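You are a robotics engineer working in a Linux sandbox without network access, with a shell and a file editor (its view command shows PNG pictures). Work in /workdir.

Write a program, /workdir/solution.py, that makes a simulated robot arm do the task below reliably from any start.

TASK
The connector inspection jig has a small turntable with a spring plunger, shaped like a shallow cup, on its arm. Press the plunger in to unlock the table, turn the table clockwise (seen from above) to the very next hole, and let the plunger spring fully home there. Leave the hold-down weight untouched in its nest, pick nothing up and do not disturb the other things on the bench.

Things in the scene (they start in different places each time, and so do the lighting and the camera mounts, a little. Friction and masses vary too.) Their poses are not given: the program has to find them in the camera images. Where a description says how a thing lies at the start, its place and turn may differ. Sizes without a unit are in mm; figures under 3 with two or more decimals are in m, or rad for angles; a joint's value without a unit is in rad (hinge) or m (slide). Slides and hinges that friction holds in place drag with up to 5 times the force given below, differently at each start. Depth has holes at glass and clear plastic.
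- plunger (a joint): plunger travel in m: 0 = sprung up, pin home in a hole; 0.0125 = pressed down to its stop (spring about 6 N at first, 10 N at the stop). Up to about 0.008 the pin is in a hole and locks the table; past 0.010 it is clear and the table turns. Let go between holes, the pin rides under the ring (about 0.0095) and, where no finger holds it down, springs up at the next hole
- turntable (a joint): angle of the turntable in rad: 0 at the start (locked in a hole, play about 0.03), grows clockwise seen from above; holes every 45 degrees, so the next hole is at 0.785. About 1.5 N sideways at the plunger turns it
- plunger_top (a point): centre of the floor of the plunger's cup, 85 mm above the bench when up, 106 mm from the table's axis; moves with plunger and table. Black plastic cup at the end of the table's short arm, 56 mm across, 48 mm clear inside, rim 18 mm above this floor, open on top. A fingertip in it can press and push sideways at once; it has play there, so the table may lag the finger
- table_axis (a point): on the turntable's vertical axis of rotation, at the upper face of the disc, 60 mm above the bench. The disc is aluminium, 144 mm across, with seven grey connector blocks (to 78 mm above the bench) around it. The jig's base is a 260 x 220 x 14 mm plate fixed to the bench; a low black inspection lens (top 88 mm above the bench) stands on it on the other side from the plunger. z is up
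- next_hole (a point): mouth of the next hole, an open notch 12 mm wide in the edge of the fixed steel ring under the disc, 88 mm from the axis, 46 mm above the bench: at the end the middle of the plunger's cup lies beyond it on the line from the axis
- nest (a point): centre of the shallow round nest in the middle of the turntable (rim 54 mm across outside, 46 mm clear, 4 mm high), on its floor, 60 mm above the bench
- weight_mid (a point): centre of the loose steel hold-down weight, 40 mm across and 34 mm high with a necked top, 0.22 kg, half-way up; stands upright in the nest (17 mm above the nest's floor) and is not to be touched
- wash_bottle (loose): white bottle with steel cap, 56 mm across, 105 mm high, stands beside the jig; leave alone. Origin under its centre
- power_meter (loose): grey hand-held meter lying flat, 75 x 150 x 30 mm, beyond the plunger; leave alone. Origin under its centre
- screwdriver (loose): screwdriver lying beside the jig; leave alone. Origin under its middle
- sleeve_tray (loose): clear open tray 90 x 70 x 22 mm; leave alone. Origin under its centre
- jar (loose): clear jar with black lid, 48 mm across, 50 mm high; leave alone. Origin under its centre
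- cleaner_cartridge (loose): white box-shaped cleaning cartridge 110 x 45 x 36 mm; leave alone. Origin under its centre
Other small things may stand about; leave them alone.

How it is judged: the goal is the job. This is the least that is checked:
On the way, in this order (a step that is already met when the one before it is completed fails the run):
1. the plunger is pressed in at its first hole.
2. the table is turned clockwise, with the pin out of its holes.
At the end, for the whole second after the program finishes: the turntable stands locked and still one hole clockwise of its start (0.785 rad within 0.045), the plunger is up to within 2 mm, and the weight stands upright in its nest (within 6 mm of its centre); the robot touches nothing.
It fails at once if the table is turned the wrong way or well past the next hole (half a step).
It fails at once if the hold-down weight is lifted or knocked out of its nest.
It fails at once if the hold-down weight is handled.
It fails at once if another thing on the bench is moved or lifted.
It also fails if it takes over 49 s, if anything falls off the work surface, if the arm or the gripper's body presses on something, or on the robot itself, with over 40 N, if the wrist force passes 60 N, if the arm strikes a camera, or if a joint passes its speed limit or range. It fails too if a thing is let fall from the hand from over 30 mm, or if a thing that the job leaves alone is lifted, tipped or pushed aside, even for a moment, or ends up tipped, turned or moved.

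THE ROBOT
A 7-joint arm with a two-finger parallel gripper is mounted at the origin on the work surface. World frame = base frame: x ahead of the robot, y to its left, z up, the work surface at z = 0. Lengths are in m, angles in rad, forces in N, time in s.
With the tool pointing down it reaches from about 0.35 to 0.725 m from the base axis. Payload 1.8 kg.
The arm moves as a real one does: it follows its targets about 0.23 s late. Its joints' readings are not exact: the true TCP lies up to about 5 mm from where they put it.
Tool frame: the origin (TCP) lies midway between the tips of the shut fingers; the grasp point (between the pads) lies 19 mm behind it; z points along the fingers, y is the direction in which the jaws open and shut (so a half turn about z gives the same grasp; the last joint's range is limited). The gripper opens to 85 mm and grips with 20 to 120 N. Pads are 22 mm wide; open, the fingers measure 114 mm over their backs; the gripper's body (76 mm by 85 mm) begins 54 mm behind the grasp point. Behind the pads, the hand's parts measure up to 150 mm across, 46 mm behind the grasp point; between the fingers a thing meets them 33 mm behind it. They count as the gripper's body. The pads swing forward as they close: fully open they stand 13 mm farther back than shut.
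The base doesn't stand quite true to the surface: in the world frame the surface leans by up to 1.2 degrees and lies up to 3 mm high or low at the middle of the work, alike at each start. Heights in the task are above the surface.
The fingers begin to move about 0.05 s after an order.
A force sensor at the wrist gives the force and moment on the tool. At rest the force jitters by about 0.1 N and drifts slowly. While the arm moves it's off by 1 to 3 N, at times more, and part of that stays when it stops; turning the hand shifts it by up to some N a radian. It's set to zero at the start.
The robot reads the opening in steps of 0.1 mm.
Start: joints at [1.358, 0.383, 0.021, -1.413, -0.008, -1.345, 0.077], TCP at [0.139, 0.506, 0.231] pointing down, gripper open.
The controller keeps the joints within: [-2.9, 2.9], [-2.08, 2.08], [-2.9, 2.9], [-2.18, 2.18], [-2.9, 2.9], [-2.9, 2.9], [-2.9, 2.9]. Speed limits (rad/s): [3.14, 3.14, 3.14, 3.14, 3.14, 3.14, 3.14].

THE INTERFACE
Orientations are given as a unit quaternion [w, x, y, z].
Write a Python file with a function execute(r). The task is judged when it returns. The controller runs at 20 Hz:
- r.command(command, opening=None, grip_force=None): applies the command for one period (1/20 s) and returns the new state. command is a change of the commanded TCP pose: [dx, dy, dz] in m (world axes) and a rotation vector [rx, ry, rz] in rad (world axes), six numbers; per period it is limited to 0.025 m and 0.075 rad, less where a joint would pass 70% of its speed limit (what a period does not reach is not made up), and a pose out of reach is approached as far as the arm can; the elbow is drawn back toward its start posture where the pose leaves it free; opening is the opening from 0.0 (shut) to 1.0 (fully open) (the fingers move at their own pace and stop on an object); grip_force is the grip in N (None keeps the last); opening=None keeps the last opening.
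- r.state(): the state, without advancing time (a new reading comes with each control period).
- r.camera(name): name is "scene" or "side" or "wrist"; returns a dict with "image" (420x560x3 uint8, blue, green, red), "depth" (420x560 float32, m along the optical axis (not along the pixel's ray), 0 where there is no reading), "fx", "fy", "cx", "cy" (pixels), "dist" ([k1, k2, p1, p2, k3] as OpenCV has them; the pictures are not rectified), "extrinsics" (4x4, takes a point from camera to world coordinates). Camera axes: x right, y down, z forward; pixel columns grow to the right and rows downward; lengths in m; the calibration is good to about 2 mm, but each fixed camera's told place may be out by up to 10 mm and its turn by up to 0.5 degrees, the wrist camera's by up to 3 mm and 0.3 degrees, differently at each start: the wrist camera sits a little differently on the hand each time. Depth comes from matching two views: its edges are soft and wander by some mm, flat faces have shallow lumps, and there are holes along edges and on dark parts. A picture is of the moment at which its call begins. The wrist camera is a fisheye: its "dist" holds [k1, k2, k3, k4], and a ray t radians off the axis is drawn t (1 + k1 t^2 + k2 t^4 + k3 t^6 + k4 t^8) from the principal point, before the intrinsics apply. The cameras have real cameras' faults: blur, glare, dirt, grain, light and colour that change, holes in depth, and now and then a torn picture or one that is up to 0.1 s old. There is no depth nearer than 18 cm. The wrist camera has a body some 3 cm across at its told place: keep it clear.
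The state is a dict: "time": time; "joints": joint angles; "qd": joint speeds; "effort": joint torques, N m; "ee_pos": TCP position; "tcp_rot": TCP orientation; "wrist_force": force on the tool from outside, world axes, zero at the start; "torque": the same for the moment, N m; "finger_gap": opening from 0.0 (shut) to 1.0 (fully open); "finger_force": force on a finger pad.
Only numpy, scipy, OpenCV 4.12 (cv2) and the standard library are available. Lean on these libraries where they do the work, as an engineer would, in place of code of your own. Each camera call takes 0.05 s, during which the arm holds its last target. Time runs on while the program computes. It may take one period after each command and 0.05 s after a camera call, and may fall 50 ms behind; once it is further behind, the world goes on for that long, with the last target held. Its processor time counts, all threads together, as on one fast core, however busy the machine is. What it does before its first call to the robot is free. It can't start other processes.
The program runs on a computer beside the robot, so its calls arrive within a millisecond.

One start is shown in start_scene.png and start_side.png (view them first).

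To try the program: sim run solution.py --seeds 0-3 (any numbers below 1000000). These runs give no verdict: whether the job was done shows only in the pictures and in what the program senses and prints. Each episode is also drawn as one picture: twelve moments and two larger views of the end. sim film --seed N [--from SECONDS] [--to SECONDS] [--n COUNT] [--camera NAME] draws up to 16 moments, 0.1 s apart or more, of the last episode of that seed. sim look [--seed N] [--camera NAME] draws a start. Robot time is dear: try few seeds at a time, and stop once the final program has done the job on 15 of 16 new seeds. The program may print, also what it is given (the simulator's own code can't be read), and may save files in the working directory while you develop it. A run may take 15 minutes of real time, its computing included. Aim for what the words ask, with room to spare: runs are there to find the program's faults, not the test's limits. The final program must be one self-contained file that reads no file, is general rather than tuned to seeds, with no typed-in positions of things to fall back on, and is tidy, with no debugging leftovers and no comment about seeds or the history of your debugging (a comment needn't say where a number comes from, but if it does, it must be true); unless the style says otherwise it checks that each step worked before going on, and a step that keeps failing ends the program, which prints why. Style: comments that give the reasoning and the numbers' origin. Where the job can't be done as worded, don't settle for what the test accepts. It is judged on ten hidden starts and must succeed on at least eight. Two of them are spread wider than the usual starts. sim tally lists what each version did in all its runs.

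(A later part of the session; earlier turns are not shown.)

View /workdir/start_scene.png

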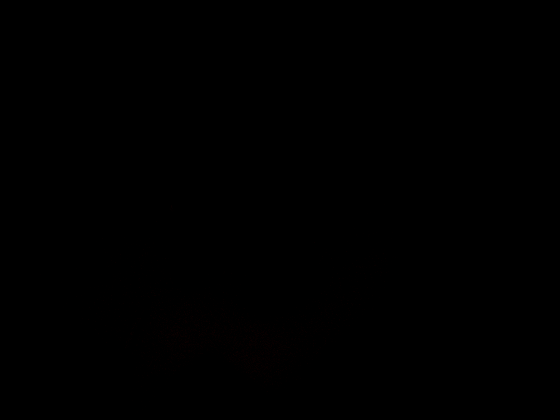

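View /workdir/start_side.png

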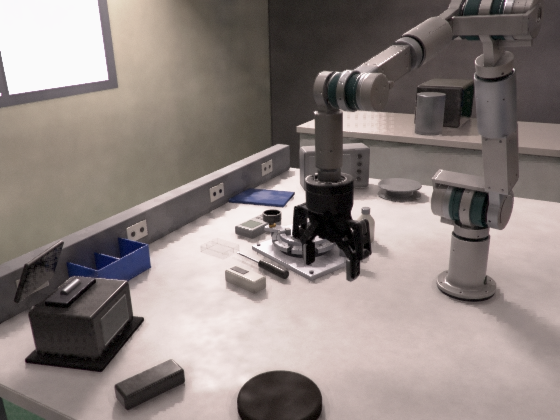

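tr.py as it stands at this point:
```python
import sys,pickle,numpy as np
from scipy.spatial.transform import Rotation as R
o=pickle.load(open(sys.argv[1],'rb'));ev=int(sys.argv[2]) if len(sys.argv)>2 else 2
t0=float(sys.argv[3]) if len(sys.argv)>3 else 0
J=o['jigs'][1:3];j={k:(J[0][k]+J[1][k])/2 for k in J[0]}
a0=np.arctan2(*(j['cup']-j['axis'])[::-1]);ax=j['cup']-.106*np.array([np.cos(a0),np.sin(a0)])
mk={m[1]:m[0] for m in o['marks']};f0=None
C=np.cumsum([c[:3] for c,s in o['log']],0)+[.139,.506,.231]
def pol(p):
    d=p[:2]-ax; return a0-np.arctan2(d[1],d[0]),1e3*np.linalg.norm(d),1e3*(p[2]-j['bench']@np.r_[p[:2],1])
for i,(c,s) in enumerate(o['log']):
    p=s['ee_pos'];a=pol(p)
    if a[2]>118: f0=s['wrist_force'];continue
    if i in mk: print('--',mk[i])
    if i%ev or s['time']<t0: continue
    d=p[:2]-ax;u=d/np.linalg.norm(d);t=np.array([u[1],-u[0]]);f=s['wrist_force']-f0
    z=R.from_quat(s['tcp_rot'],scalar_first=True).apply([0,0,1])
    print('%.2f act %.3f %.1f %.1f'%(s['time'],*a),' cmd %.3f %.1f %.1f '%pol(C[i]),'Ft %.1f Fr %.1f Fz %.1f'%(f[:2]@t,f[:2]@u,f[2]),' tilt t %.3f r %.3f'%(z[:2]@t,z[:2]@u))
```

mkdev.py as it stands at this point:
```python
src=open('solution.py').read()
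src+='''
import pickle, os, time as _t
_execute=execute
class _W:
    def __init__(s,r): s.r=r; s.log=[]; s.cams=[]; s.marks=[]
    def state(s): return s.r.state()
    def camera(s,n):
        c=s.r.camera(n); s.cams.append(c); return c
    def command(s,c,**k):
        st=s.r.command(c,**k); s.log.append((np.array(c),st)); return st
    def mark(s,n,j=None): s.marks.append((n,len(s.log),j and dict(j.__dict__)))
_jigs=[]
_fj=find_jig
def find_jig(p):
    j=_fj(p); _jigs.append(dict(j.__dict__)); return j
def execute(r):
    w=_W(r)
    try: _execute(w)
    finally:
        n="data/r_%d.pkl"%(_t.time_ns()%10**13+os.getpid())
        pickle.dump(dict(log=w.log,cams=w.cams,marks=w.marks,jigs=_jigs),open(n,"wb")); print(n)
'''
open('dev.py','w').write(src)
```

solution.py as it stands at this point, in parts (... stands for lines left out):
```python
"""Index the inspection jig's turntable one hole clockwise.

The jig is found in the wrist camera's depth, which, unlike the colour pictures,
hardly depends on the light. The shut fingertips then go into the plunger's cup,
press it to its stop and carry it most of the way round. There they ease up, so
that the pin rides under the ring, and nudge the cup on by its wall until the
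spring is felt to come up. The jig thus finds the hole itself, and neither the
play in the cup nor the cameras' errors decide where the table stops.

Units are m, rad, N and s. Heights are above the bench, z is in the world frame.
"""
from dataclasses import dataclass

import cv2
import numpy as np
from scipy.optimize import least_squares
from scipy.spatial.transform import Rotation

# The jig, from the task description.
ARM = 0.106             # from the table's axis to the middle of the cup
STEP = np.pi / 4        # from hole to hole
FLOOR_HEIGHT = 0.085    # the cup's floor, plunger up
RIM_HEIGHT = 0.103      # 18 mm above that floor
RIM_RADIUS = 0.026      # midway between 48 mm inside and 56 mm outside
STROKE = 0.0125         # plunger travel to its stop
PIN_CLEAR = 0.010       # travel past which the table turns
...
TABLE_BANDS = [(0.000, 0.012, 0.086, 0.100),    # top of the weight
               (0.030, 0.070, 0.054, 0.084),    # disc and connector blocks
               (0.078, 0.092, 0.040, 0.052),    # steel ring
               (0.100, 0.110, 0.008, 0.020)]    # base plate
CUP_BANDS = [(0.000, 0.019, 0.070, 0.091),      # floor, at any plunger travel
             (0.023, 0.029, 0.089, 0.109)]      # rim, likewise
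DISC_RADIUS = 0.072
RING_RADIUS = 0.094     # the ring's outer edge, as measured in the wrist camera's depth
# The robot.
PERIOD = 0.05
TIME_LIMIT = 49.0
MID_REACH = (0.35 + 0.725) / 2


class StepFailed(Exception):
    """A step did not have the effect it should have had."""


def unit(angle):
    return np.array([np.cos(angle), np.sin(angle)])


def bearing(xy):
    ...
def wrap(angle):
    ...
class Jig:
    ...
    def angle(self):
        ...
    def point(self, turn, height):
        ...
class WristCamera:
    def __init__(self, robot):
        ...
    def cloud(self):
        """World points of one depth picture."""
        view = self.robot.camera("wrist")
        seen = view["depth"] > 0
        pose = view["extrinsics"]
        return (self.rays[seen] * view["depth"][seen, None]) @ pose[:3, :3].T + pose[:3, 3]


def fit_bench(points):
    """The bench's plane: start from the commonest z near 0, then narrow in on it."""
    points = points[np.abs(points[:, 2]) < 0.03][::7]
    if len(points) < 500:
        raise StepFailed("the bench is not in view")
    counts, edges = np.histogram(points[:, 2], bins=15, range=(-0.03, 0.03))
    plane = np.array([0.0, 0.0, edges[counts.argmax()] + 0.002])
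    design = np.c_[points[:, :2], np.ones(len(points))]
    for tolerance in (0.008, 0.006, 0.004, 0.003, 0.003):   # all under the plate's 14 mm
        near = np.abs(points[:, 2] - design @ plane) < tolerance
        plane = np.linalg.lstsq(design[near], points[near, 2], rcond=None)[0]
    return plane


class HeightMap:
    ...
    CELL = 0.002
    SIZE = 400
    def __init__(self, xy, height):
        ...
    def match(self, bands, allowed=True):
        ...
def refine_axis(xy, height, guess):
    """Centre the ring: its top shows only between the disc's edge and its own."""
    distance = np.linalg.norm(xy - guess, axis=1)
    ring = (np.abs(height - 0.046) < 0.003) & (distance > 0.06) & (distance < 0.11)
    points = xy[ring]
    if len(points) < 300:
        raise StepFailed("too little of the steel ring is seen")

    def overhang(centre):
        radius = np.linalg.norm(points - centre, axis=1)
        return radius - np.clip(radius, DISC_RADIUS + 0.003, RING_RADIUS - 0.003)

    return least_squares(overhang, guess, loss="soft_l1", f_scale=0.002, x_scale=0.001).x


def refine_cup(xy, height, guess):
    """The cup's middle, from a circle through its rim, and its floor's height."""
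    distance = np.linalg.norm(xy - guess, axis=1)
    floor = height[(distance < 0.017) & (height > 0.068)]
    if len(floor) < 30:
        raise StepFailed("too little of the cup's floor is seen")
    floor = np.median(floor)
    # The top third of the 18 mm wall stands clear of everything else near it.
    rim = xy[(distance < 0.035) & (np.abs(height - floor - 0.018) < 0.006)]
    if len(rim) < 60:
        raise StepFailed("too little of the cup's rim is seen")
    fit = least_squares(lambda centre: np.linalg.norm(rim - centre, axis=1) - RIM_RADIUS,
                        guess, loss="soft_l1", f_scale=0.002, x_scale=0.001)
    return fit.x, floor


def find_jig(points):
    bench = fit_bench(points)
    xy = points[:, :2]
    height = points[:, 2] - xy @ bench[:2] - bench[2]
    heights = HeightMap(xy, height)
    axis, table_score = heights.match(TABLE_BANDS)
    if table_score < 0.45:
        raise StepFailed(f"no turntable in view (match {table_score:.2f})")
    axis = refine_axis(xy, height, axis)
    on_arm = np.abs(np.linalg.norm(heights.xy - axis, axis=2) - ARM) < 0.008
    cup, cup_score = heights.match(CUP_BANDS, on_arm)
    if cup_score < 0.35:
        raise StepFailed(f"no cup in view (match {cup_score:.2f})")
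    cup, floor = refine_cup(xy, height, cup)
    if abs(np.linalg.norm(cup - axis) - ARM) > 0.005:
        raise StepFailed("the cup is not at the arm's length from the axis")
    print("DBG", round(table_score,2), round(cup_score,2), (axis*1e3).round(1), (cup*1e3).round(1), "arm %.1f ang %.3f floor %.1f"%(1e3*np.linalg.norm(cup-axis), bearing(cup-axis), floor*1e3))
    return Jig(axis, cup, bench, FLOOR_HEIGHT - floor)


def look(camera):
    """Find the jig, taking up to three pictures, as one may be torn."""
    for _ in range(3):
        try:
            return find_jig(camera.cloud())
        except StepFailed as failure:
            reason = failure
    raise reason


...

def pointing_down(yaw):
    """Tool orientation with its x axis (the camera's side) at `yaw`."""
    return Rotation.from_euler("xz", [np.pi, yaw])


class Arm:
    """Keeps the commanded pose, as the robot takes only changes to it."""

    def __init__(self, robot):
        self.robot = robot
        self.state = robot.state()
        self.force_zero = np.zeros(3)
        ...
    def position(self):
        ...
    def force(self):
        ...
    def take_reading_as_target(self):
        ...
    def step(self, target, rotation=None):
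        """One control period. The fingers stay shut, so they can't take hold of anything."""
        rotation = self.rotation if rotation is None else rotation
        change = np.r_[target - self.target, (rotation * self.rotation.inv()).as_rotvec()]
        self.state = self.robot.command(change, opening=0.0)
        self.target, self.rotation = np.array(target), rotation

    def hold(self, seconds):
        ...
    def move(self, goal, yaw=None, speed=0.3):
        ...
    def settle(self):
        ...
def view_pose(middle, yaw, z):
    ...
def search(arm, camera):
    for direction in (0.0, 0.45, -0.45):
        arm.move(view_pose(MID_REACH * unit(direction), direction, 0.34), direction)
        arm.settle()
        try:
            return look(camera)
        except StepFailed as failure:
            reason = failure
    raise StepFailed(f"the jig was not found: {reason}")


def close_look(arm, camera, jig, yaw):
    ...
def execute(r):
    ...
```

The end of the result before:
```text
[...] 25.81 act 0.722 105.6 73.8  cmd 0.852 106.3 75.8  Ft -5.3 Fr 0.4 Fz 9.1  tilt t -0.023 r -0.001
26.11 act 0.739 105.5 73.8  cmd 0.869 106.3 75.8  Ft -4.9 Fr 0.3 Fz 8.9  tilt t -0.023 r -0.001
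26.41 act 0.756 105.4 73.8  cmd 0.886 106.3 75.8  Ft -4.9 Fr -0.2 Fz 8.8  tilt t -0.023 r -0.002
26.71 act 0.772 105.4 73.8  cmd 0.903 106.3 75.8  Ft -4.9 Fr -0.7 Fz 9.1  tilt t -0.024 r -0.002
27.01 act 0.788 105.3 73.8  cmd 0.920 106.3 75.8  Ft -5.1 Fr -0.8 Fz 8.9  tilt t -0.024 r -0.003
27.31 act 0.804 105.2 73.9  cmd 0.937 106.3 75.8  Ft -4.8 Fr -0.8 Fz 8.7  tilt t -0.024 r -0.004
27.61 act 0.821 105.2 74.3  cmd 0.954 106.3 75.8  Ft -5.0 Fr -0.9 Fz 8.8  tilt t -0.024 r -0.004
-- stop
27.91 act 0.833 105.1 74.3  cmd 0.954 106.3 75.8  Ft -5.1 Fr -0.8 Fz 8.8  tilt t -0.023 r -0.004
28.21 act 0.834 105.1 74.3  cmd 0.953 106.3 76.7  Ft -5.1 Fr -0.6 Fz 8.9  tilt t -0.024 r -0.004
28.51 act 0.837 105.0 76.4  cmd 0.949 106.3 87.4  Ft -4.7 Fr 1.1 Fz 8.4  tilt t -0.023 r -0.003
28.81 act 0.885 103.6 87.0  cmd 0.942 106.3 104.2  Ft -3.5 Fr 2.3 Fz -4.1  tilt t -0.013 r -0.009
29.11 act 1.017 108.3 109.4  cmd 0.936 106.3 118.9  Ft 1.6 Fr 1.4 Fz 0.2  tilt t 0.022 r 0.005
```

```bash
cd /workdir; cat > solution.py <<'E'
"""Index the inspection jig's turntable one hole clockwise.

The jig is found in the wrist camera's depth, which, unlike the colour pictures,
hardly depends on the light. The shut fingertips go into the plunger's cup, press
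it to its stop, carry it round to the next hole by friction and let it up there.
A last look checks that the table has turned and the plunger is home; if not, the
rest of the turn is made in the same way.

The arm is soft: under the table's drag it was measured to trail its target by
10 mm and more, while the hole must be met within 3 mm (0.03 rad of play, at
106 mm). So all motion in the cup is steered by the measured position and force.

Units are m, rad, N and s. Heights are above the bench, z is in the world frame.
"""
from dataclasses import dataclass, replace

import cv2
import numpy as np
from scipy.optimize import least_squares
from scipy.spatial.transform import Rotation

# The jig, from the task description.
ARM_LENGTH = 0.106      # from the table's axis to the middle of the cup
STEP = np.pi / 4        # from hole to hole
FLOOR_HEIGHT = 0.085    # the cup's floor, plunger up
CUP_DEPTH = 0.018
RIM_RADIUS = 0.026      # midway between 48 mm across inside and 56 mm outside
STROKE = 0.0125         # plunger travel to its stop
PIN_CLEAR = 0.010       # travel past which the table turns
DISC_RADIUS = 0.072
RING_HEIGHT = 0.046
# Not in the description: the ring's outer edge, measured in the wrist camera's depth.
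RING_RADIUS = 0.094

# The jig from above, as bands (inner radius, outer radius, least height, most height).
# Heights are the task's, give or take 6 mm; the radii keep off the soft depth edges.
TABLE_BANDS = [(0.000, 0.012, 0.088, 0.100),    # top of the weight, 94 mm
               (0.030, 0.070, 0.054, 0.084),    # disc and connector blocks, 60 to 78 mm
               (0.078, 0.092, 0.040, 0.052),    # steel ring, 46 mm
               (0.100, 0.110, 0.008, 0.020)]    # base plate, 14 mm
CUP_BANDS = [(0.000, 0.019, 0.069, 0.091),      # floor, 85 mm, or 75 with the pin under the ring
             (0.023, 0.029, 0.087, 0.109)]      # rim, 18 mm above either

PERIOD = 0.05
TIME_LIMIT = 49.0
MID_REACH = (0.35 + 0.725) / 2

# Rate (1/s) at which the feedback loops close an error. A loop with a delay T does not
# overshoot below 0.37 / T; the arm's 0.23 s and one period make that 1.3.
GAIN = 1.2
# The spring takes 10 N at the stop and the sensor may be 3 N out; the rest is margin.
# It is also twice the table's worst drag (5 x 1.5 N), so the fingertips grip the floor.
PRESS_FORCE = 16.0
ARM_STIFFNESS = 3000.0  # N/m in z, measured by pressing on the plunger's stop
TOUCH_FORCE = 3.0       # half the spring's 6 N preload
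JAM_FORCE = 25.0        # far above any force the job needs, far below the wrist's 60 N


class StepFailed(Exception):
    """A step did not have the effect it should have had."""


def unit(angle):
    return np.array([np.cos(angle), np.sin(angle)])


def bearing(vector):
    return np.arctan2(vector[1], vector[0])


def wrap(angle):
    return (angle + np.pi) % (2 * np.pi) - np.pi


# ---------------------------------------------------------------- seeing

@dataclass
class Jig:
    cup: np.ndarray     # xy of the middle of the cup
    angle: float        # direction from the table's axis to the cup
    travel: float       # how far down the plunger is
    bench: np.ndarray   # the bench is the plane z = bench @ (x, y, 1)

    @property
    def axis(self):
        return self.cup - ARM_LENGTH * unit(self.angle)

    @property
    def floor_z(self):
        return self.bench @ np.append(self.cup, 1.0) + FLOOR_HEIGHT - self.travel


class WristCamera:
    def __init__(self, robot):
        self.robot = robot
        view = robot.camera("wrist")
        rows, cols = view["depth"].shape
        pixels = np.dstack(np.meshgrid(np.arange(cols), np.arange(rows))).astype(float)
        matrix = np.array([[view["fx"], 0, view["cx"]], [0, view["fy"], view["cy"]], [0, 0, 1]])
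        xy = cv2.fisheye.undistortPoints(pixels, matrix, np.asarray(view["dist"], float))
        self.rays = np.dstack([xy, np.ones((rows, cols))])

    def cloud(self):
        """World points of one depth picture."""
        view = self.robot.camera("wrist")
        seen = view["depth"] > 0
        pose = view["extrinsics"]
        return (self.rays[seen] * view["depth"][seen, None]) @ pose[:3, :3].T + pose[:3, 3]


def fit_bench(points):
    """The bench's plane: start from the commonest z near 0, then narrow in on it."""
    points = points[np.abs(points[:, 2]) < 0.03][::7]
    if len(points) < 500:
        raise StepFailed("the bench is not in view")
    counts, edges = np.histogram(points[:, 2], bins=15, range=(-0.03, 0.03))
    plane = np.array([0.0, 0.0, edges[counts.argmax()] + 0.002])
    design = np.c_[points[:, :2], np.ones(len(points))]
    for tolerance in (0.008, 0.006, 0.004, 0.003, 0.003):   # all shut out the 14 mm plate
        near = np.abs(points[:, 2] - design @ plane) < tolerance
        plane = np.linalg.lstsq(design[near], points[near, 2], rcond=None)[0]
    return plane


class HeightMap:
    """The highest point in each 2 mm cell of a 0.8 m square; -inf where none was seen."""
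    CELL = 0.002
    SIZE = 400

    def __init__(self, xy, height):
        corner = np.median(xy[::20], axis=0) - self.CELL * self.SIZE / 2
        cells = np.floor((xy - corner) / self.CELL).astype(int)
        inside = ((cells >= 0) & (cells < self.SIZE)).all(axis=1)
        top = np.full(self.SIZE ** 2, -np.inf)
        np.maximum.at(top, cells[inside] @ (self.SIZE, 1), height[inside])
        self.top = top.reshape(self.SIZE, self.SIZE)
        self.xy = corner + (np.indices(self.top.shape).transpose(1, 2, 0) + 0.5) * self.CELL

    def match(self, bands, allowed=True):
        """Centre of the best match to a round shape among the allowed cells, and its score.

        The score is the share of each band that is seen at the right height, averaged
        over the bands: holes in the depth lower it but can never make a match.
        """
        reach = int(bands[-1][1] / self.CELL) + 1
        radius = np.hypot(*np.mgrid[-reach:reach + 1, -reach:reach + 1]) * self.CELL
        score = np.zeros(self.top.shape, np.float32)
        for inner, outer, low, high in bands:
            band = ((radius >= inner) & (radius <= outer)).astype(np.float32)
            fits = ((self.top > low) & (self.top < high)).astype(np.float32)
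            score += cv2.filter2D(fits, -1, band / band.sum(), borderType=cv2.BORDER_CONSTANT)
        score *= allowed
        best = np.unravel_index(score.argmax(), score.shape)
        return self.xy[best], score[best] / len(bands)


def refine_axis(xy, height, guess):
    """Centre the steel ring, whose top shows only between the disc's edge and its own."""
    distance = np.linalg.norm(xy - guess, axis=1)
    ring = xy[(np.abs(height - RING_HEIGHT) < 0.003) & (distance > 0.06) & (distance < 0.11)]
    if len(ring) < 300:
        raise StepFailed("too little of the steel ring is seen")

    def overhang(centre):
        # The limits lie 3 mm inside the true edges, so that both edges always pull.
        radius = np.linalg.norm(ring - centre, axis=1)
        return radius - np.clip(radius, DISC_RADIUS + 0.003, RING_RADIUS - 0.003)

    return least_squares(overhang, guess, loss="soft_l1", f_scale=0.002, x_scale=0.001).x


def refine_cup(xy, height, guess):
    """The cup's middle, from a circle through its rim, and its floor's height."""
    distance = np.linalg.norm(xy - guess, axis=1)
    floor = height[(distance < 0.017) & (height > 0.068)]
    if len(floor) < 30:
        raise StepFailed("too little of the cup's floor is seen")
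    floor = np.median(floor)
    # The top third of the wall stands clear of the floor and of the connector blocks.
    rim = xy[(distance < 0.035) & (np.abs(height - floor - CUP_DEPTH) < CUP_DEPTH / 3)]
    if len(rim) < 60:
        raise StepFailed("too little of the cup's rim is seen")
    fit = least_squares(lambda centre: np.linalg.norm(rim - centre, axis=1) - RIM_RADIUS,
                        guess, loss="soft_l1", f_scale=0.002, x_scale=0.001)
    return fit.x, floor


def find_jig(points):
    """Find the table, then the cup at arm's length from it. Clear views score about 0.8."""
    bench = fit_bench(points)
    xy = points[:, :2]
    height = points[:, 2] - xy @ bench[:2] - bench[2]
    heights = HeightMap(xy, height)
    axis, table_score = heights.match(TABLE_BANDS)
    if table_score < 0.45:
        raise StepFailed(f"no turntable in view (match {table_score:.2f})")
    axis = refine_axis(xy, height, axis)
    on_arm = np.abs(np.linalg.norm(heights.xy - axis, axis=2) - ARM_LENGTH) < 0.008
    cup, cup_score = heights.match(CUP_BANDS, on_arm)
    if cup_score < 0.4:
        raise StepFailed(f"no cup in view (match {cup_score:.2f})")
    cup, floor = refine_cup(xy, height, cup)
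    if abs(np.linalg.norm(cup - axis) - ARM_LENGTH) > 0.005:
        raise StepFailed("the cup is not at arm's length from the axis")
    return Jig(cup, bearing(cup - axis), FLOOR_HEIGHT - floor, bench)


def look(camera):
    """Find the jig, taking up to three pictures, as one may be torn."""
    for _ in range(3):
        try:
            return find_jig(camera.cloud())
        except StepFailed as failure:
            reason = failure
    raise reason


# ---------------------------------------------------------------- moving

def pointing_down(yaw):
    """Tool orientation with its x axis (the camera's side) at `yaw`."""
    return Rotation.from_euler("xz", [np.pi, yaw])


class Arm:
    """Keeps the commanded pose, as the robot takes only changes to it."""

    def __init__(self, robot):
        self.robot = robot
        self.state = robot.state()
        self.force_zero = np.zeros(3)
        self.take_reading_as_target()
        self.yaw = bearing(self.rotation.apply([1, 0, 0]))

    @property
    def time(self):
        return self.state["time"]

    @property
    def position(self):
        return np.array(self.state["ee_pos"])

    @property
    def force(self):
        return self.state["wrist_force"] - self.force_zero

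    def take_reading_as_target(self):
        self.target = self.position
        self.rotation = Rotation.from_quat(self.state["tcp_rot"], scalar_first=True)

    def step(self, target, yaw=None):
        """One control period. The fingers stay shut, so they can't take hold of anything."""
        self.yaw = self.yaw if yaw is None else yaw
        rotation = pointing_down(self.yaw)
        change = np.r_[target - self.target, (rotation * self.rotation.inv()).as_rotvec()]
        self.state = self.robot.command(change, opening=0.0)
        self.target, self.rotation = np.array(target), rotation

    def step_vertically(self, xy, speed):
        """One period up (+) or down (-), steering the measured position onto `xy`."""
        self.step(self.target + PERIOD * np.append(GAIN * (xy - self.position[:2]), speed))

    def move(self, goal, yaw=None, speed=0.3):
        """A smooth straight move, at a mean of `speed` and of 0.95 rad/s at the most.

        It peaks at 1.5 times the mean, just within a period's 0.025 m and 0.075 rad.
        """
        start, start_yaw = self.target, self.yaw
        swing = 0.0 if yaw is None else yaw - start_yaw
        seconds = max(np.linalg.norm(goal - start) / speed, abs(swing) / 0.95, 0.3)
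        for u in np.linspace(0, 1, int(seconds / PERIOD) + 2)[1:]:
            u = u * u * (3 - 2 * u)
            self.step(start + u * (goal - start), start_yaw + u * swing)

    def settle(self):
        """Come to rest in free space (0.6 s); zero the force and the target's drift there."""
        forces = []
        for _ in range(12):
            self.step(self.target)
            forces.append(self.state["wrist_force"])
        self.force_zero = np.mean(forces[-4:], axis=0)
        self.take_reading_as_target()


# ---------------------------------------------------------------- the job

def look_from_above(arm, camera, xy, yaw, z):
    # The camera sits 70 mm out along the tool's x and leans back toward the fingers;
    # what the fingers leave free of its picture is centred about 55 mm out.
    arm.move(np.append(xy - 0.055 * unit(yaw), z), yaw)
    arm.settle()
    return look(camera)


def search(arm, camera):
    """Look over the arm's reach from high up: ahead, then to either side and nearer."""
    for reach, direction in ((MID_REACH, 0.0), (MID_REACH + 0.06, 0.3),
                             (MID_REACH + 0.06, -0.3), (MID_REACH - 0.1, 0.0)):
        try:
            return look_from_above(arm, camera, reach * unit(direction), direction, 0.34)
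        except StepFailed as failure:
            reason = failure
    raise StepFailed(f"the jig was not found: {reason}")


def enter_cup(arm, jig):
    """Lower the fingertips onto the middle of the cup's floor."""
    deadline = arm.time + 5.0
    while arm.force[2] < TOUCH_FORCE:
        gap = arm.position[2] - jig.floor_z
        # The TCP's reading and the camera's mount may together be 8 mm out.
        if gap < -0.008 or arm.time > deadline:
            raise StepFailed("the cup's floor was not felt where it was seen")
        arm.step_vertically(jig.cup, -0.025 if gap > 0.010 else -0.010)
    if arm.position[2] - jig.floor_z > CUP_DEPTH / 2:
        raise StepFailed("the fingertips landed on the cup's rim")


def pressing_speed(arm):
    """Vertical speed that brings the force on the plunger's stop to PRESS_FORCE."""
    return GAIN * (arm.force[2] - PRESS_FORCE) / ARM_STIFFNESS


def press_plunger(arm, jig):
    """From the first touch, press until the stop is felt and the pin is clear."""
    touch = arm.position
    deadline = arm.time + 5.0
    while True:
        travel = jig.travel + touch[2] - arm.position[2]
        # The spring alone gives 10 N at the most, so 12 N is the stop.
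        if travel > PIN_CLEAR + 0.001 and arm.force[2] > 12.0:
            return
        if arm.force[2] > JAM_FORCE or arm.time > deadline:
            raise StepFailed(f"the plunger did not reach its stop ({travel * 1e3:.1f} mm)")
        # At 12 mm/s the arm runs on for 3 mm, so it slows that far before the stop.
        near_stop = travel > STROKE - 0.003
        arm.step_vertically(touch[:2], pressing_speed(arm) if near_stop else -0.012)


def turn_table(arm, jig, origin, turn):
    """Carry the pressed cup round until the fingertips are `turn` clockwise of `origin`.

    The hand turns with the table: twisting on the floor would make the tips creep.
    """
    axis, start_yaw = jig.axis, arm.yaw
    sense = np.sign(turn)
    deadline = arm.time + 8.0
    speed = 0.0
    while True:
        done = wrap(bearing(origin - axis) - bearing(arm.position[:2] - axis))
        left = sense * (turn - done)
        if left < 0.004:    # about what the arm runs on from its slowest speed
            return
        # The worst drag stretches the arm by some 20 mm; twice that means a jam.
        stretch = np.linalg.norm((arm.target - arm.position)[:2])
        if stretch > 0.045 or np.linalg.norm(arm.force[:2]) > JAM_FORCE or arm.time > deadline:
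            raise StepFailed(f"the table stuck after {done:.2f} rad")
        # Speed up gently to 0.3 rad/s and slow down into the hole, to 0.03 rad/s (3 mm/s).
        speed = min(speed + 0.03, np.clip(GAIN * left, 0.03, 0.3))
        spoke = np.append(arm.target[:2] - axis, 0.0)
        shift = Rotation.from_euler("z", -sense * speed * PERIOD).apply(spoke) - spoke
        shift[2] = jig.bench[:2] @ shift[:2] + pressing_speed(arm) * PERIOD
        arm.step(arm.target + shift, start_yaw - done)


def leave_cup(arm, clear_z):
    """Let the plunger up without moving the table, and rise to `clear_z`."""
    here = arm.position
    # Take the stretch out of the arm first, or it would flick the table onward.
    for _ in range(8):
        arm.step(arm.target + 0.4 * np.append((here - arm.target)[:2], 0.0))
    # Slowly until the plunger has made its whole stroke, then quickly.
    while arm.target[2] < clear_z:
        arm.step_vertically(here[:2], 0.015 if arm.position[2] < here[2] + STROKE else 0.06)


def work_plunger(arm, jig, turn, yaw):
    """Press the plunger, carry it `turn` clockwise and let it go. Ends above the cup."""
    clear_z = jig.floor_z + CUP_DEPTH + 0.020
    # Along a slant that stays well above the weight, which is lower than the cup's rim.
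    arm.move(np.append(jig.cup, clear_z), yaw, speed=0.18)
    arm.settle()
    try:
        enter_cup(arm, jig)
        origin = arm.position[:2]
        press_plunger(arm, jig)
        turn_table(arm, jig, origin, turn)
    finally:
        leave_cup(arm, clear_z + STROKE)


def index_table(robot):
    camera = WristCamera(robot)
    arm = Arm(robot)
    rough = search(arm, camera)

    # The close views have the picture's long side along the table's arm, as far as the
    # last joint allows, and take in the ring and the whole of the cup's way.
    midway = rough.angle - STEP / 2
    outward = bearing(rough.axis)
    view_yaw = outward + np.clip(wrap(midway - outward), -0.5, 0.5) - np.pi / 2
    view_centre = rough.axis + 0.025 * unit(midway)

    def close_look(yaw):
        return look_from_above(arm, camera, view_centre, yaw, 0.25)

    # The error of the camera's mount turns with the hand, so two views half a turn apart
    # measure it. That matters: the shut tips have only about 7 mm of room in the cup.
    opposite = close_look(view_yaw + np.pi)
    start = close_look(view_yaw)
    mount_error = (start.cup - opposite.cup) / 2
    angle_error = wrap(start.angle - opposite.angle) / 2
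    if np.linalg.norm(mount_error) > 0.008:
        raise StepFailed("two views disagree on where the cup is")

    seen, turned, slip = start, 0.0, 0.0
    for _ in range(3):
        jig = replace(seen, cup=seen.cup - mount_error, angle=seen.angle - angle_error,
                      travel=seen.travel - start.travel)
        turn = STEP - turned + slip
        try:
            work_plunger(arm, jig, turn, view_yaw + STEP / 2 - turned)
            carried = True
        except StepFailed as failure:
            print(f"Attempt failed: {failure}.")
            carried = False

        # Seen from the same pose as at the start, so the camera's errors cancel.
        seen, before = close_look(view_yaw), turned
        turned = wrap(start.angle - seen.angle)
        travel = seen.travel - start.travel
        outcome = f"table turned {turned:.3f} rad, plunger {travel * 1e3:.1f} mm down"
        # The plunger comes up only in a hole, so the angle need only tell which hole.
        if travel < 0.002 and abs(turned - STEP) < 0.1:
            print(f"Done: {outcome}.")
            return
        print(f"Not home: {outcome}.")
        # If the tips slid on the floor, they will again, but no farther than the cup's
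        # wall (8 mm, or 0.08 rad).
        slid = carried and turned < STEP
        slip = np.clip(turn - (turned - before), 0.0, 0.08) if slid else 0.0
        if arm.time > TIME_LIMIT - 12.0:    # what a short further attempt takes
            break
    raise StepFailed(f"the plunger is not home in the next hole ({outcome})")


def execute(r):
    try:
        index_table(r)
    except StepFailed as failure:
        print(f"Stopped: {failure}.")
E
cat > mkdev.py <<'E'
import sys
src=open('solution.py').read()
for a in sys.argv[1:]:
    o,n=a.split('=>'); assert o in src,o; src=src.replace(o,n)
src=src.replace("    return Jig(cup, bearing(cup - axis)","    print('  see %.2f %.2f'%(table_score,cup_score),(axis*1e3).round(1),(cup*1e3).round(1),'arm %.1f ang %.3f floor %.1f'%(1e3*np.linalg.norm(cup-axis),bearing(cup-axis),floor*1e3))\n    return Jig(cup, bearing(cup - axis)")
src+='''
import pickle, os, time as _t
_execute=execute
class _W:
    def __init__(s,r): s.r=r; s.log=[]; s.cams=[]; s.marks=[]
    def state(s): return s.r.state()
    def camera(s,n):
        c=s.r.camera(n); s.cams.append(c); return c
    def command(s,c,**k):
        st=s.r.command(c,**k); s.log.append((np.array(c),st)); return st
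_jigs=[]
_fj=find_jig
def find_jig(p):
    j=_fj(p); _jigs.append(dict(j.__dict__,axis=j.axis)); return j
def _mark(n):
    f=globals()[n]
    def g(arm,*a):
        arm.robot.marks.append((n,len(arm.robot.log))); return f(arm,*a)
    globals()[n]=g
for _n in ('enter_cup','press_plunger','turn_table','leave_cup'): _mark(_n)
def execute(r):
    w=_W(r)
    try: _execute(w)
    finally:
        n="data/r_%d.pkl"%(_t.time_ns()%10**13+os.getpid())
        pickle.dump(dict(log=w.log,cams=w.cams,marks=w.marks,jigs=_jigs),open(n,"wb")); print(n)
'''
open('dev.py','w').write(src)
E
python3 mkdev.py; sim run dev.py --seeds 0-3
```

```text
seed 0: ran (22.97 s, 0.07 s of it while the program computed)
  peaks (forces smoothed over 0.04 s; joint_speed as a share of its limit): {'wrist_N': 22.48, 'joint_speed': 0.52}
  printed:
      see 0.79 0.91 [495.2 -81.4] [599.3 -98.3] arm 105.5 ang -0.161 floor 84.7
      see 0.80 0.93 [496.  -80.8] [599.9 -99.7] arm 105.6 ang -0.180 floor 84.6
      see 0.82 0.92 [496.9 -78. ] [598.8 -96.3] arm 103.6 ang -0.178 floor 84.6
      see 0.81 0.89 [496.9 -78.1] [ 554.9 -165. ] arm 104.5 ang -0.983 floor 84.8
    Done: table turned 0.805 rad, plunger -0.2 mm down.
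    data/r_1639950264598.pkl
seed 1: ran (24.05 s, 0.05 s of it while the program computed)
  peaks (forces smoothed over 0.04 s; joint_speed as a share of its limit): {'wrist_N': 21.6, 'joint_speed': 0.45}
  printed:
      see 0.80 0.74 [523.4 102.3] [585.6 186.8] arm 104.8 ang 0.936 floor 85.5
      see 0.81 0.88 [525.3  97.8] [587.  183.3] arm 105.4 ang 0.946 floor 85.1
      see 0.83 0.80 [527.6 101.7] [588.7 186.3] arm 104.3 ang 0.945 floor 85.2
      see 0.83 0.85 [527.5 102.1] [630.8 116.7] arm 104.3 ang 0.140 floor 84.9
    Done: table turned 0.805 rad, plunger 0.3 mm down.
    data/r_1641583884407.pkl
seed 2: ran (22.74 s, 0.14 s of it while the program computed)
  peaks (forces smoothed over 0.04 s; joint_speed as a share of its limit): {'wrist_N': 22.46, 'joint_speed': 0.51}
  printed:
      see 0.85 0.84 [523.7 -71.2] [629.  -80.6] arm 105.8 ang -0.089 floor 85.3
      see 0.81 0.91 [525.3 -70.7] [630.2 -80.5] arm 105.3 ang -0.093 floor 85.2
      see 0.84 0.82 [524.4 -66.5] [628.6 -75.8] arm 104.7 ang -0.090 floor 85.1
      see 0.84 0.89 [524.6 -66.6] [ 590.4 -148.6] arm 105.2 ang -0.894 floor 85.3
    Done: table turned 0.805 rad, plunger -0.2 mm down.
    data/r_1639878729825.pkl
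seed 3: ran (23.64 s, 0.14 s of it while the program computed)
  peaks (forces smoothed over 0.04 s; joint_speed as a share of its limit): {'wrist_N': 22.51, 'joint_speed': 0.45}
  printed:
      see 0.87 0.83 [526.4  -8.4] [618.5  42.1] arm 105.0 ang 0.502 floor 85.0
      see 0.82 0.89 [526.7  -7.8] [619.4  42.6] arm 105.5 ang 0.498 floor 85.0
      see 0.84 0.86 [527.2  -8.3] [618.   41.8] arm 103.8 ang 0.504 floor 85.1
      see 0.84 0.81 [527.3  -8.2] [626.6 -39.3] arm 104.1 ang -0.304 floor 85.0
    Done: table turned 0.809 rad, plunger 0.1 mm down.
    data/r_1640590113535.pkl
seed 0 drawn, picture: /workdir/pics/film_11_0.png
seed 1 drawn, picture: /workdir/pics/film_11_1.png
seed 2 drawn, picture: /workdir/pics/film_11_2.png
seed 3 drawn, picture: /workdir/pics/film_11_3.png
4 run
```

```bash
cd /workdir; python3 tr.py data/r_1639950264598.pkl 3;  python3 tr.py data/r_1641583884407.pkl 3 16; sim film --seed 1 --from 11 --to 23 --n 12 --camera wrist
```

```text
10.45 act 0.007 105.2 115.6  cmd 0.010 105.6 109.8  Ft -0.7 Fr -0.2 Fz -0.2  tilt t 0.001 r -0.001
10.60 act 0.008 105.4 111.9  cmd 0.009 105.7 106.1  Ft -0.4 Fr 0.2 Fz 0.3  tilt t 0.001 r -0.001
10.75 act 0.007 105.5 108.1  cmd 0.007 105.8 102.3  Ft -0.2 Fr -0.2 Fz 0.4  tilt t 0.001 r -0.001
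10.90 act 0.005 105.6 104.4  cmd 0.006 105.9 98.6  Ft -0.4 Fr 0.1 Fz 0.2  tilt t 0.001 r -0.001
11.05 act 0.004 105.7 100.6  cmd 0.005 105.9 94.8  Ft -0.5 Fr 0.3 Fz -0.0  tilt t 0.001 r -0.001
11.20 act 0.003 105.8 96.9  cmd 0.004 106.0 91.1  Ft -0.5 Fr -0.4 Fz -0.3  tilt t 0.001 r -0.001
11.35 act 0.002 105.9 93.1  cmd 0.004 106.0 88.1  Ft -0.3 Fr -0.5 Fz -0.1  tilt t 0.001 r -0.001
11.50 act 0.002 105.9 89.9  cmd 0.003 106.1 86.6  Ft -0.4 Fr -0.2 Fz -0.5  tilt t 0.001 r -0.001
11.65 act 0.001 105.9 87.8  cmd 0.003 106.1 85.1  Ft -0.5 Fr -0.1 Fz 0.3  tilt t 0.001 r -0.001
11.80 act 0.001 106.0 86.1  cmd 0.003 106.1 83.6  Ft -0.5 Fr 0.1 Fz 0.1  tilt t 0.001 r -0.001
11.95 act 0.001 106.0 84.6  cmd 0.003 106.1 82.1  Ft -0.4 Fr 0.5 Fz -0.2  tilt t 0.001 r -0.001
12.10 act 0.000 106.0 83.1  cmd 0.003 106.1 80.6  Ft -0.3 Fr 0.1 Fz -0.2  tilt t 0.001 r -0.001
12.25 act 0.001 106.0 82.7  cmd 0.003 106.1 79.1  Ft -0.9 Fr -0.1 Fz 4.3  tilt t 0.001 r -0.001
-- press_plunger
12.40 act 0.000 106.0 81.7  cmd 0.003 106.1 77.3  Ft -0.9 Fr -0.5 Fz 5.5  tilt t 0.001 r -0.001
12.55 act 0.000 106.0 80.2  cmd 0.003 106.1 75.5  Ft -1.0 Fr -0.2 Fz 6.3  tilt t 0.001 r -0.001
12.70 act 0.000 106.0 78.6  cmd 0.003 106.1 73.7  Ft -0.9 Fr -0.2 Fz 6.6  tilt t 0.001 r -0.001
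12.85 act -0.000 106.0 77.0  cmd 0.003 106.1 71.9  Ft -1.1 Fr -0.5 Fz 7.2  tilt t 0.001 r -0.000
13.00 act -0.000 106.1 75.3  cmd 0.003 106.1 70.1  Ft -0.8 Fr -0.4 Fz 7.7  tilt t 0.001 r -0.000
13.15 act -0.001 106.1 73.7  cmd 0.003 106.1 68.3  Ft -1.0 Fr -0.5 Fz 8.2  tilt t 0.001 r -0.000
13.30 act -0.001 106.1 72.1  cmd 0.003 106.0 67.4  Ft -0.8 Fr -0.9 Fz 8.4  tilt t 0.001 r -0.000
13.45 act -0.001 106.1 71.0  cmd 0.004 106.0 66.9  Ft -1.2 Fr -1.5 Fz 9.2  tilt t 0.001 r -0.000
13.60 act -0.001 106.1 70.4  cmd 0.004 106.0 66.5  Ft -1.1 Fr -1.5 Fz 9.2  tilt t 0.001 r 0.000
13.75 act -0.001 106.1 70.1  cmd 0.004 106.0 66.1  Ft -1.1 Fr -1.7 Fz 10.5  tilt t 0.001 r 0.000
13.90 act -0.001 106.2 70.0  cmd 0.005 105.9 65.8  Ft -1.3 Fr -2.3 Fz 12.4  tilt t 0.001 r 0.000
-- turn_table
14.05 act -0.001 106.2 70.0  cmd 0.014 106.0 65.6  Ft -1.6 Fr -2.9 Fz 14.1  tilt t 0.001 r 0.000
14.20 act -0.001 106.2 70.0  cmd 0.036 106.0 65.5  Ft -2.0 Fr -3.3 Fz 15.8  tilt t -0.000 r 0.000
14.35 act -0.000 106.2 69.9  cmd 0.072 106.2 65.5  Ft -2.7 Fr -3.7 Fz 17.8  tilt t -0.004 r 0.000
14.50 act 0.020 106.2 69.9  cmd 0.117 106.3 65.6  Ft -3.2 Fr -4.1 Fz 18.7  tilt t -0.006 r -0.000
14.65 act 0.045 106.2 69.9  cmd 0.161 106.4 65.8  Ft -3.4 Fr -4.3 Fz 19.9  tilt t -0.008 r -0.000
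14.80 act 0.074 106.3 69.8  cmd 0.206 106.6 66.0  Ft -3.6 Fr -4.4 Fz 21.1  tilt t -0.009 r -0.001
14.95 act 0.110 106.3 69.8  cmd 0.251 106.7 66.3  Ft -3.7 Fr -4.5 Fz 21.2  tilt t -0.011 r -0.001
15.10 act 0.154 106.3 69.8  cmd 0.295 106.9 66.6  Ft -4.0 Fr -4.4 Fz 20.9  tilt t -0.011 r -0.001
15.25 act 0.195 106.2 69.8  cmd 0.340 107.0 66.9  Ft -3.9 Fr -3.7 Fz 19.6  tilt t -0.011 r -0.001
15.40 act 0.239 106.2 69.8  cmd 0.384 107.1 67.1  Ft -3.5 Fr -3.5 Fz 18.9  tilt t -0.011 r -0.001
15.55 act 0.283 106.1 69.8  cmd 0.429 107.3 67.2  Ft -3.0 Fr -3.1 Fz 17.8  tilt t -0.012 r -0.002
15.70 act 0.328 106.1 69.8  cmd 0.473 107.4 67.3  Ft -3.8 Fr -3.1 Fz 17.9  tilt t -0.011 r -0.002
15.85 act 0.373 106.0 69.8  cmd 0.517 107.5 67.4  Ft -3.3 Fr -3.3 Fz 17.3  tilt t -0.011 r -0.002
16.00 act 0.417 106.0 69.8  cmd 0.562 107.6 67.4  Ft -3.4 Fr -3.1 Fz 17.2  tilt t -0.011 r -0.002
16.15 act 0.462 105.9 69.8  cmd 0.606 107.8 67.4  Ft -3.3 Fr -2.9 Fz 16.3  tilt t -0.011 r -0.002
16.30 act 0.508 105.9 69.8  cmd 0.650 107.9 67.4  Ft -2.9 Fr -2.8 Fz 16.3  tilt t -0.011 r -0.002
16.45 act 0.553 105.8 69.7  cmd 0.694 108.0 67.4  Ft -2.8 Fr -3.2 Fz 16.3  tilt t -0.011 r -0.003
16.60 act 0.596 105.8 69.7  cmd 0.733 108.1 67.4  Ft -2.8 Fr -3.5 Fz 16.4  tilt t -0.011 r -0.003
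16.75 act 0.639 105.7 69.7  cmd 0.763 108.1 67.4  Ft -2.7 Fr -3.9 Fz 16.3  tilt t -0.011 r -0.003
16.90 act 0.677 105.6 69.7  cmd 0.787 108.2 67.4  Ft -2.8 Fr -3.3 Fz 16.4  tilt t -0.010 r -0.003
17.05 act 0.711 105.6 69.7  cmd 0.804 108.2 67.4  Ft -1.9 Fr -4.0 Fz 16.8  tilt t -0.008 r -0.003
17.20 act 0.734 105.6 69.7  cmd 0.816 108.3 67.5  Ft -1.7 Fr -4.1 Fz 16.3  tilt t -0.007 r -0.004
17.35 act 0.754 105.5 69.7  cmd 0.824 108.3 67.5  Ft -1.0 Fr -4.6 Fz 16.4  tilt t -0.006 r -0.004
17.50 act 0.769 105.5 69.7  cmd 0.828 108.3 67.5  Ft -0.4 Fr -4.9 Fz 16.5  tilt t -0.005 r -0.004
17.65 act 0.779 105.5 69.7  cmd 0.833 108.3 67.5  Ft -0.6 Fr -5.3 Fz 16.0  tilt t -0.005 r -0.005
-- leave_cup
17.80 act 0.790 105.5 69.7  cmd 0.814 108.0 67.5  Ft -0.5 Fr -6.2 Fz 16.8  tilt t -0.005 r -0.006
17.95 act 0.789 105.5 69.6  cmd 0.805 107.9 67.5  Ft 0.6 Fr -7.3 Fz 18.3  tilt t -0.003 r -0.005
18.10 act 0.789 105.6 69.6  cmd 0.803 107.9 67.5  Ft 1.5 Fr -7.6 Fz 19.1  tilt t -0.001 r -0.005
18.25 act 0.789 105.6 69.7  cmd 0.802 107.9 69.7  Ft 2.0 Fr -7.7 Fz 17.9  tilt t -0.000 r -0.005
18.40 act 0.789 105.5 69.7  cmd 0.801 107.9 72.0  Ft 1.2 Fr -6.0 Fz 13.2  tilt t 0.000 r -0.006
18.55 act 0.789 105.4 70.0  cmd 0.800 107.9 74.2  Ft 0.0 Fr -4.1 Fz 9.1  tilt t 0.001 r -0.007
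18.70 act 0.790 105.4 71.4  cmd 0.798 107.9 76.5  Ft -0.6 Fr -3.1 Fz 8.5  tilt t 0.001 r -0.006
18.85 act 0.790 105.4 73.0  cmd 0.797 108.0 78.7  Ft -0.4 Fr -3.2 Fz 8.0  tilt t 0.001 r -0.006
19.00 act 0.791 105.4 74.8  cmd 0.795 108.0 81.0  Ft -0.0 Fr -2.7 Fz 7.4  tilt t 0.001 r -0.006
19.15 act 0.791 105.4 76.8  cmd 0.794 108.0 83.2  Ft -0.3 Fr -2.7 Fz 6.8  tilt t 0.002 r -0.006
19.30 act 0.791 105.4 78.8  cmd 0.792 108.0 85.5  Ft -0.0 Fr -3.1 Fz 6.1  tilt t 0.002 r -0.006
19.45 act 0.791 105.4 80.7  cmd 0.791 108.0 87.7  Ft -0.0 Fr -3.0 Fz 5.5  tilt t 0.002 r -0.006
19.60 act 0.792 105.4 82.5  cmd 0.789 108.1 89.9  Ft -0.5 Fr -2.1 Fz 2.0  tilt t 0.003 r -0.007
19.75 act 0.812 105.9 85.1  cmd 0.786 108.1 98.9  Ft 1.3 Fr -2.1 Fz -0.4  tilt t 0.008 r -0.007
19.90 act 0.795 107.1 93.9  cmd 0.782 107.9 107.9  Ft 1.2 Fr -2.2 Fz -0.1  tilt t 0.003 r -0.004
20.05 act 0.786 107.5 103.4  cmd 0.780 107.6 116.9  Ft 0.9 Fr -2.0 Fz -0.5  tilt t 0.001 r -0.002
20.20 act 0.782 107.4 112.8  cmd 0.780 107.3 125.9  Ft 0.8 Fr -1.9 Fz -0.0  tilt t 0.001 r -0.001
-- press_plunger
-- turn_table
16.05 act 0.161 106.2 72.7  cmd 0.293 105.6 69.2  Ft -6.1 Fr -4.5 Fz 19.3  tilt t -0.010 r 0.001
16.20 act 0.200 106.1 72.7  cmd 0.338 105.6 69.4  Ft -6.4 Fr -4.5 Fz 19.0  tilt t -0.011 r 0.001
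16.35 act 0.239 106.1 72.7  cmd 0.383 105.6 69.5  Ft -5.9 Fr -4.5 Fz 18.4  tilt t -0.012 r 0.001
16.50 act 0.279 106.0 72.7  cmd 0.428 105.6 69.7  Ft -6.0 Fr -4.2 Fz 17.9  tilt t -0.014 r 0.001
16.65 act 0.318 106.0 72.7  cmd 0.473 105.6 69.8  Ft -6.2 Fr -3.9 Fz 17.9  tilt t -0.015 r 0.001
16.80 act 0.357 105.9 72.7  cmd 0.518 105.7 69.9  Ft -6.1 Fr -3.8 Fz 17.4  tilt t -0.016 r 0.001
16.95 act 0.396 105.9 72.7  cmd 0.563 105.7 69.9  Ft -6.2 Fr -3.8 Fz 17.5  tilt t -0.017 r 0.001
17.10 act 0.435 105.8 72.7  cmd 0.608 105.7 70.0  Ft -6.4 Fr -3.2 Fz 16.7  tilt t -0.018 r 0.001
17.25 act 0.474 105.7 72.7  cmd 0.653 105.7 70.0  Ft -6.2 Fr -3.0 Fz 16.3  tilt t -0.020 r 0.002
17.40 act 0.514 105.7 72.7  cmd 0.698 105.7 70.0  Ft -5.9 Fr -2.7 Fz 15.9  tilt t -0.021 r 0.002
17.55 act 0.554 105.6 72.7  cmd 0.742 105.7 70.0  Ft -6.5 Fr -2.1 Fz 15.5  tilt t -0.021 r 0.002
17.70 act 0.594 105.5 72.7  cmd 0.781 105.7 70.0  Ft -6.8 Fr -1.5 Fz 15.2  tilt t -0.022 r 0.002
17.85 act 0.632 105.4 72.7  cmd 0.813 105.7 70.0  Ft -6.3 Fr -0.8 Fz 15.4  tilt t -0.023 r 0.002
18.00 act 0.667 105.3 72.7  cmd 0.839 105.7 69.9  Ft -6.2 Fr -0.6 Fz 14.7  tilt t -0.023 r 0.002
18.15 act 0.698 105.3 72.7  cmd 0.858 105.8 69.8  Ft -5.9 Fr 0.6 Fz 14.1  tilt t -0.022 r 0.002
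18.30 act 0.724 105.3 72.7  cmd 0.872 105.8 69.7  Ft -5.9 Fr 0.6 Fz 13.8  tilt t -0.021 r 0.002
18.45 act 0.746 105.3 72.7  cmd 0.881 105.8 69.6  Ft -5.9 Fr -0.2 Fz 13.5  tilt t -0.020 r 0.002
18.60 act 0.758 105.3 72.7  cmd 0.887 105.8 69.4  Ft -5.9 Fr -0.1 Fz 13.3  tilt t -0.020 r 0.002
18.75 act 0.775 105.3 72.7  cmd 0.892 105.8 69.3  Ft -5.4 Fr -0.3 Fz 13.3  tilt t -0.019 r 0.002
-- leave_cup
18.90 act 0.790 105.3 72.7  cmd 0.852 105.5 69.1  Ft -5.2 Fr -0.9 Fz 13.3  tilt t -0.019 r 0.001
19.05 act 0.797 105.3 72.7  cmd 0.801 105.5 69.1  Ft -4.8 Fr -1.9 Fz 13.0  tilt t -0.015 r 0.001
19.20 act 0.796 105.3 72.7  cmd 0.790 105.5 69.0  Ft -3.3 Fr -3.3 Fz 13.9  tilt t -0.008 r 0.000
19.35 act 0.796 105.4 72.7  cmd 0.787 105.5 70.5  Ft -2.7 Fr -4.1 Fz 15.6  tilt t -0.003 r -0.000
19.50 act 0.796 105.4 72.7  cmd 0.785 105.5 72.8  Ft -2.0 Fr -3.7 Fz 15.9  tilt t 0.002 r -0.001
19.65 act 0.795 105.3 72.8  cmd 0.783 105.5 75.0  Ft -1.3 Fr -1.5 Fz 11.4  tilt t 0.004 r -0.002
19.80 act 0.795 105.2 73.3  cmd 0.781 105.5 77.3  Ft -0.9 Fr 0.5 Fz 9.1  tilt t 0.004 r -0.003
19.95 act 0.795 105.2 74.7  cmd 0.780 105.5 79.5  Ft -1.0 Fr 0.4 Fz 8.5  tilt t 0.005 r -0.003
20.10 act 0.795 105.1 76.2  cmd 0.778 105.5 81.8  Ft -1.0 Fr 0.3 Fz 7.7  tilt t 0.005 r -0.002
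20.25 act 0.796 105.1 78.1  cmd 0.776 105.5 84.0  Ft -0.9 Fr 0.9 Fz 7.2  tilt t 0.005 r -0.002
20.40 act 0.794 105.0 79.1  cmd 0.774 105.6 86.3  Ft -0.7 Fr 1.9 Fz 4.2  tilt t 0.005 r -0.003
20.55 act 0.791 105.0 81.8  cmd 0.772 105.6 88.5  Ft -0.6 Fr 1.6 Fz 5.2  tilt t 0.005 r -0.003
20.70 act 0.791 104.9 83.8  cmd 0.771 105.7 90.8  Ft -0.4 Fr 1.8 Fz 4.9  tilt t 0.005 r -0.004
20.85 act 0.779 103.7 85.6  cmd 0.770 105.8 95.3  Ft -0.5 Fr 1.3 Fz 0.3  tilt t -0.000 r -0.007
21.00 act 0.766 103.8 90.3  cmd 0.772 106.1 104.3  Ft -1.0 Fr 0.9 Fz -0.2  tilt t -0.001 r -0.007
21.15 act 0.756 105.2 99.5  cmd 0.777 106.3 113.3  Ft -1.1 Fr 0.8 Fz -0.8  tilt t -0.001 r -0.003
21.30 act 0.768 105.9 109.0  cmd 0.781 106.2 122.3  Ft -1.3 Fr 0.8 Fz 0.0  tilt t -0.001 r -0.001
picture: /workdir/pics/part_0_1.png
```

View /workdir/pics/part_0_1.png

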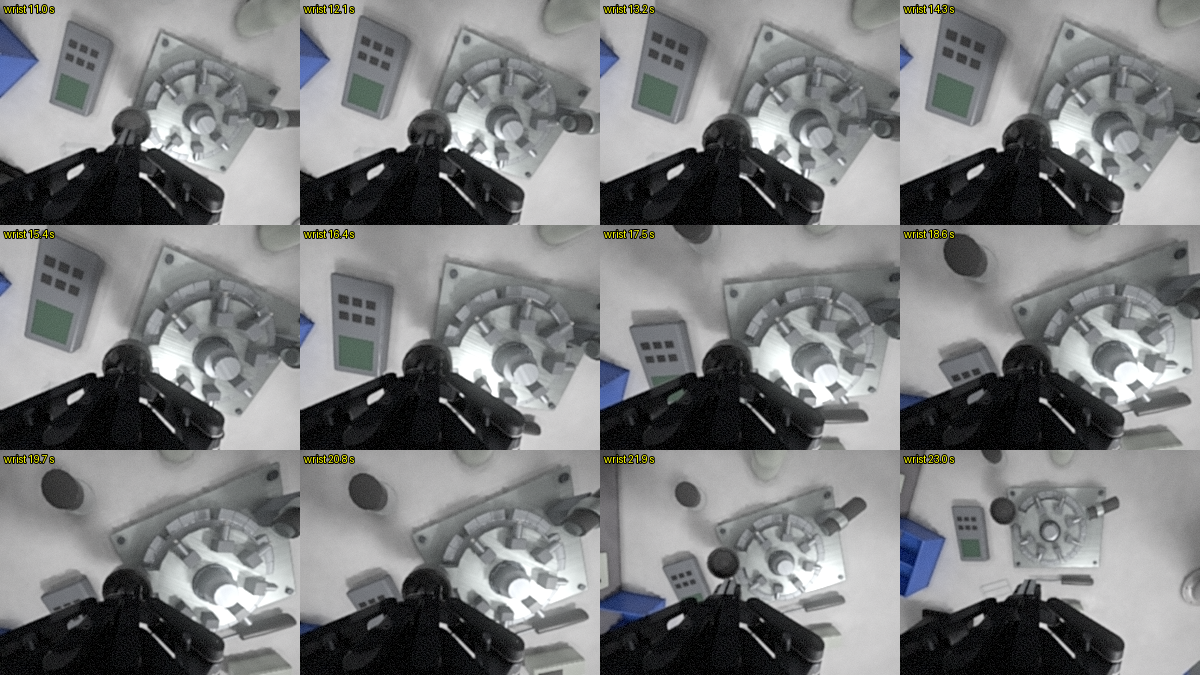

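```bash
cd /workdir; python3 - <<'E'
s=open('solution.py').read()
def rep(a,b):
    global s
    assert s.count(a)==1,a; s=s.replace(a,b)
rep("""    speed = 0.0
    while True:
        done = wrap(bearing(origin - axis) - bearing(arm.position[:2] - axis))
        left = sense * (turn - done)
        if left < 0.004:    # about what the arm runs on from its slowest speed
            return
""","""    speed, done = 0.0, clockwise(origin, arm.position[:2], axis)
    while True:
        before, done = done, clockwise(origin, arm.position[:2], axis)
        left = sense * (turn - done)
        # The table was measured to run on for about two periods, so stop that much early.
        if left <= 2 * abs(done - before):
            return
""")
rep("""

# ---------------------------------------------------------------- seeing
""",'''

def clockwise(start, end, axis):
    """Angle from one xy point to another about `axis`, clockwise seen from above."""
    return wrap(bearing(start - axis) - bearing(end - axis))


# ---------------------------------------------------------------- seeing
''')
rep("turned = wrap(start.angle - seen.angle)","turned = clockwise(start.cup, seen.cup, start.axis)")
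open('solution.py','w').write(s)
E
python3 mkdev.py "turn = STEP - turned + slip=>turn = STEP - turned + slip*0 - (0.09 if _==0 else 0)"; sim run dev.py --seeds 4 | grep -v drawn
python3 mkdev.py "turn = STEP - turned + slip=>turn = STEP - turned + slip + (0.07 if _==0 else 0)"; sim run dev.py --seeds 5| grep -v drawn
python3 mkdev.py "cup=seen.cup - mount_error,=>cup=seen.cup - mount_error + (np.array([.013,0]) if _==0 else 0),"; sim run dev.py --seeds 6| grep -v drawn
```

```text
seed 4: ran (33.05 s, 0.05 s of it while the program computed)
  peaks (forces smoothed over 0.04 s; joint_speed as a share of its limit): {'wrist_N': 21.94, 'joint_speed': 0.47}
  printed:
      see 0.87 0.66 [562.7 -28.7] [668.  -39.2] arm 105.8 ang -0.100 floor 84.7
      see 0.82 0.85 [562.2 -27.8] [667.4 -38.7] arm 105.8 ang -0.104 floor 84.8
      see 0.84 0.81 [562.  -28.7] [665.  -38.5] arm 103.5 ang -0.094 floor 84.9
      see 0.84 0.79 [562.  -28.6] [ 634.  -104.4] arm 104.6 ang -0.811 floor 75.1
    Not home: table turned 0.700 rad, plunger 9.8 mm down.
      see 0.84 0.88 [562.1 -28.7] [ 627.1 -110.2] arm 104.3 ang -0.897 floor 84.8
    Done: table turned 0.785 rad, plunger 0.1 mm down.
    data/r_1716922079135.pkl
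1 run
seed 5: ran (33.9 s, 0.05 s of it while the program computed)
  peaks (forces smoothed over 0.04 s; joint_speed as a share of its limit): {'wrist_N': 22.74, 'joint_speed': 0.46}
  printed:
      see 0.83 0.75 [485.7  31.3] [590.2  45.8] arm 105.5 ang 0.138 floor 84.8
      see 0.81 0.87 [485.4  35.3] [589.8  50.1] arm 105.4 ang 0.140 floor 84.7
      see 0.84 0.87 [482.   31.2] [584.7  46.2] arm 103.8 ang 0.145 floor 84.8
      see 0.83 0.81 [482.   31.6] [560.  -37.9] arm 104.6 ang -0.728 floor 74.9
    Not home: table turned 0.854 rad, plunger 9.9 mm down.
      see 0.84 0.84 [482.   31.4] [564.2 -32.6] arm 104.2 ang -0.662 floor 84.7
    Done: table turned 0.790 rad, plunger 0.1 mm down.
    data/r_1764935324685.pkl
1 run
seed 6: ran (48.29 s, 0.14 s of it while the program computed)
  peaks (forces smoothed over 0.04 s; joint_speed as a share of its limit): {'wrist_N': 22.05, 'joint_speed': 0.46}
  printed:
      see 0.86 0.83 [511.6 -28.1] [613.2  -1.9] arm 104.9 ang 0.252 floor 85.1
      see 0.82 0.84 [513.  -26.8] [ 6.15e+02 -4.00e-01] arm 105.4 ang 0.253 floor 85.1
      see 0.84 0.84 [511.2 -26.2] [ 6.121e+02 -3.000e-01] arm 104.1 ang 0.251 floor 85.1
      see 0.84 0.79 [511.4 -26.3] [604.4 -73.9] arm 104.4 ang -0.473 floor 75.4
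    Not home: table turned 0.713 rad, plunger 9.7 mm down.
      see 0.83 0.82 [511.4 -26.1] [596.5 -87.5] arm 104.8 ang -0.625 floor 75.2
    Not home: table turned 0.861 rad, plunger 9.9 mm down.
      see 0.84 0.86 [511.5 -26.2] [600.6 -81. ] arm 104.6 ang -0.552 floor 85.2
    Done: table turned 0.789 rad, plunger -0.1 mm down.
    data/r_1828145786815.pkl
1 run
```

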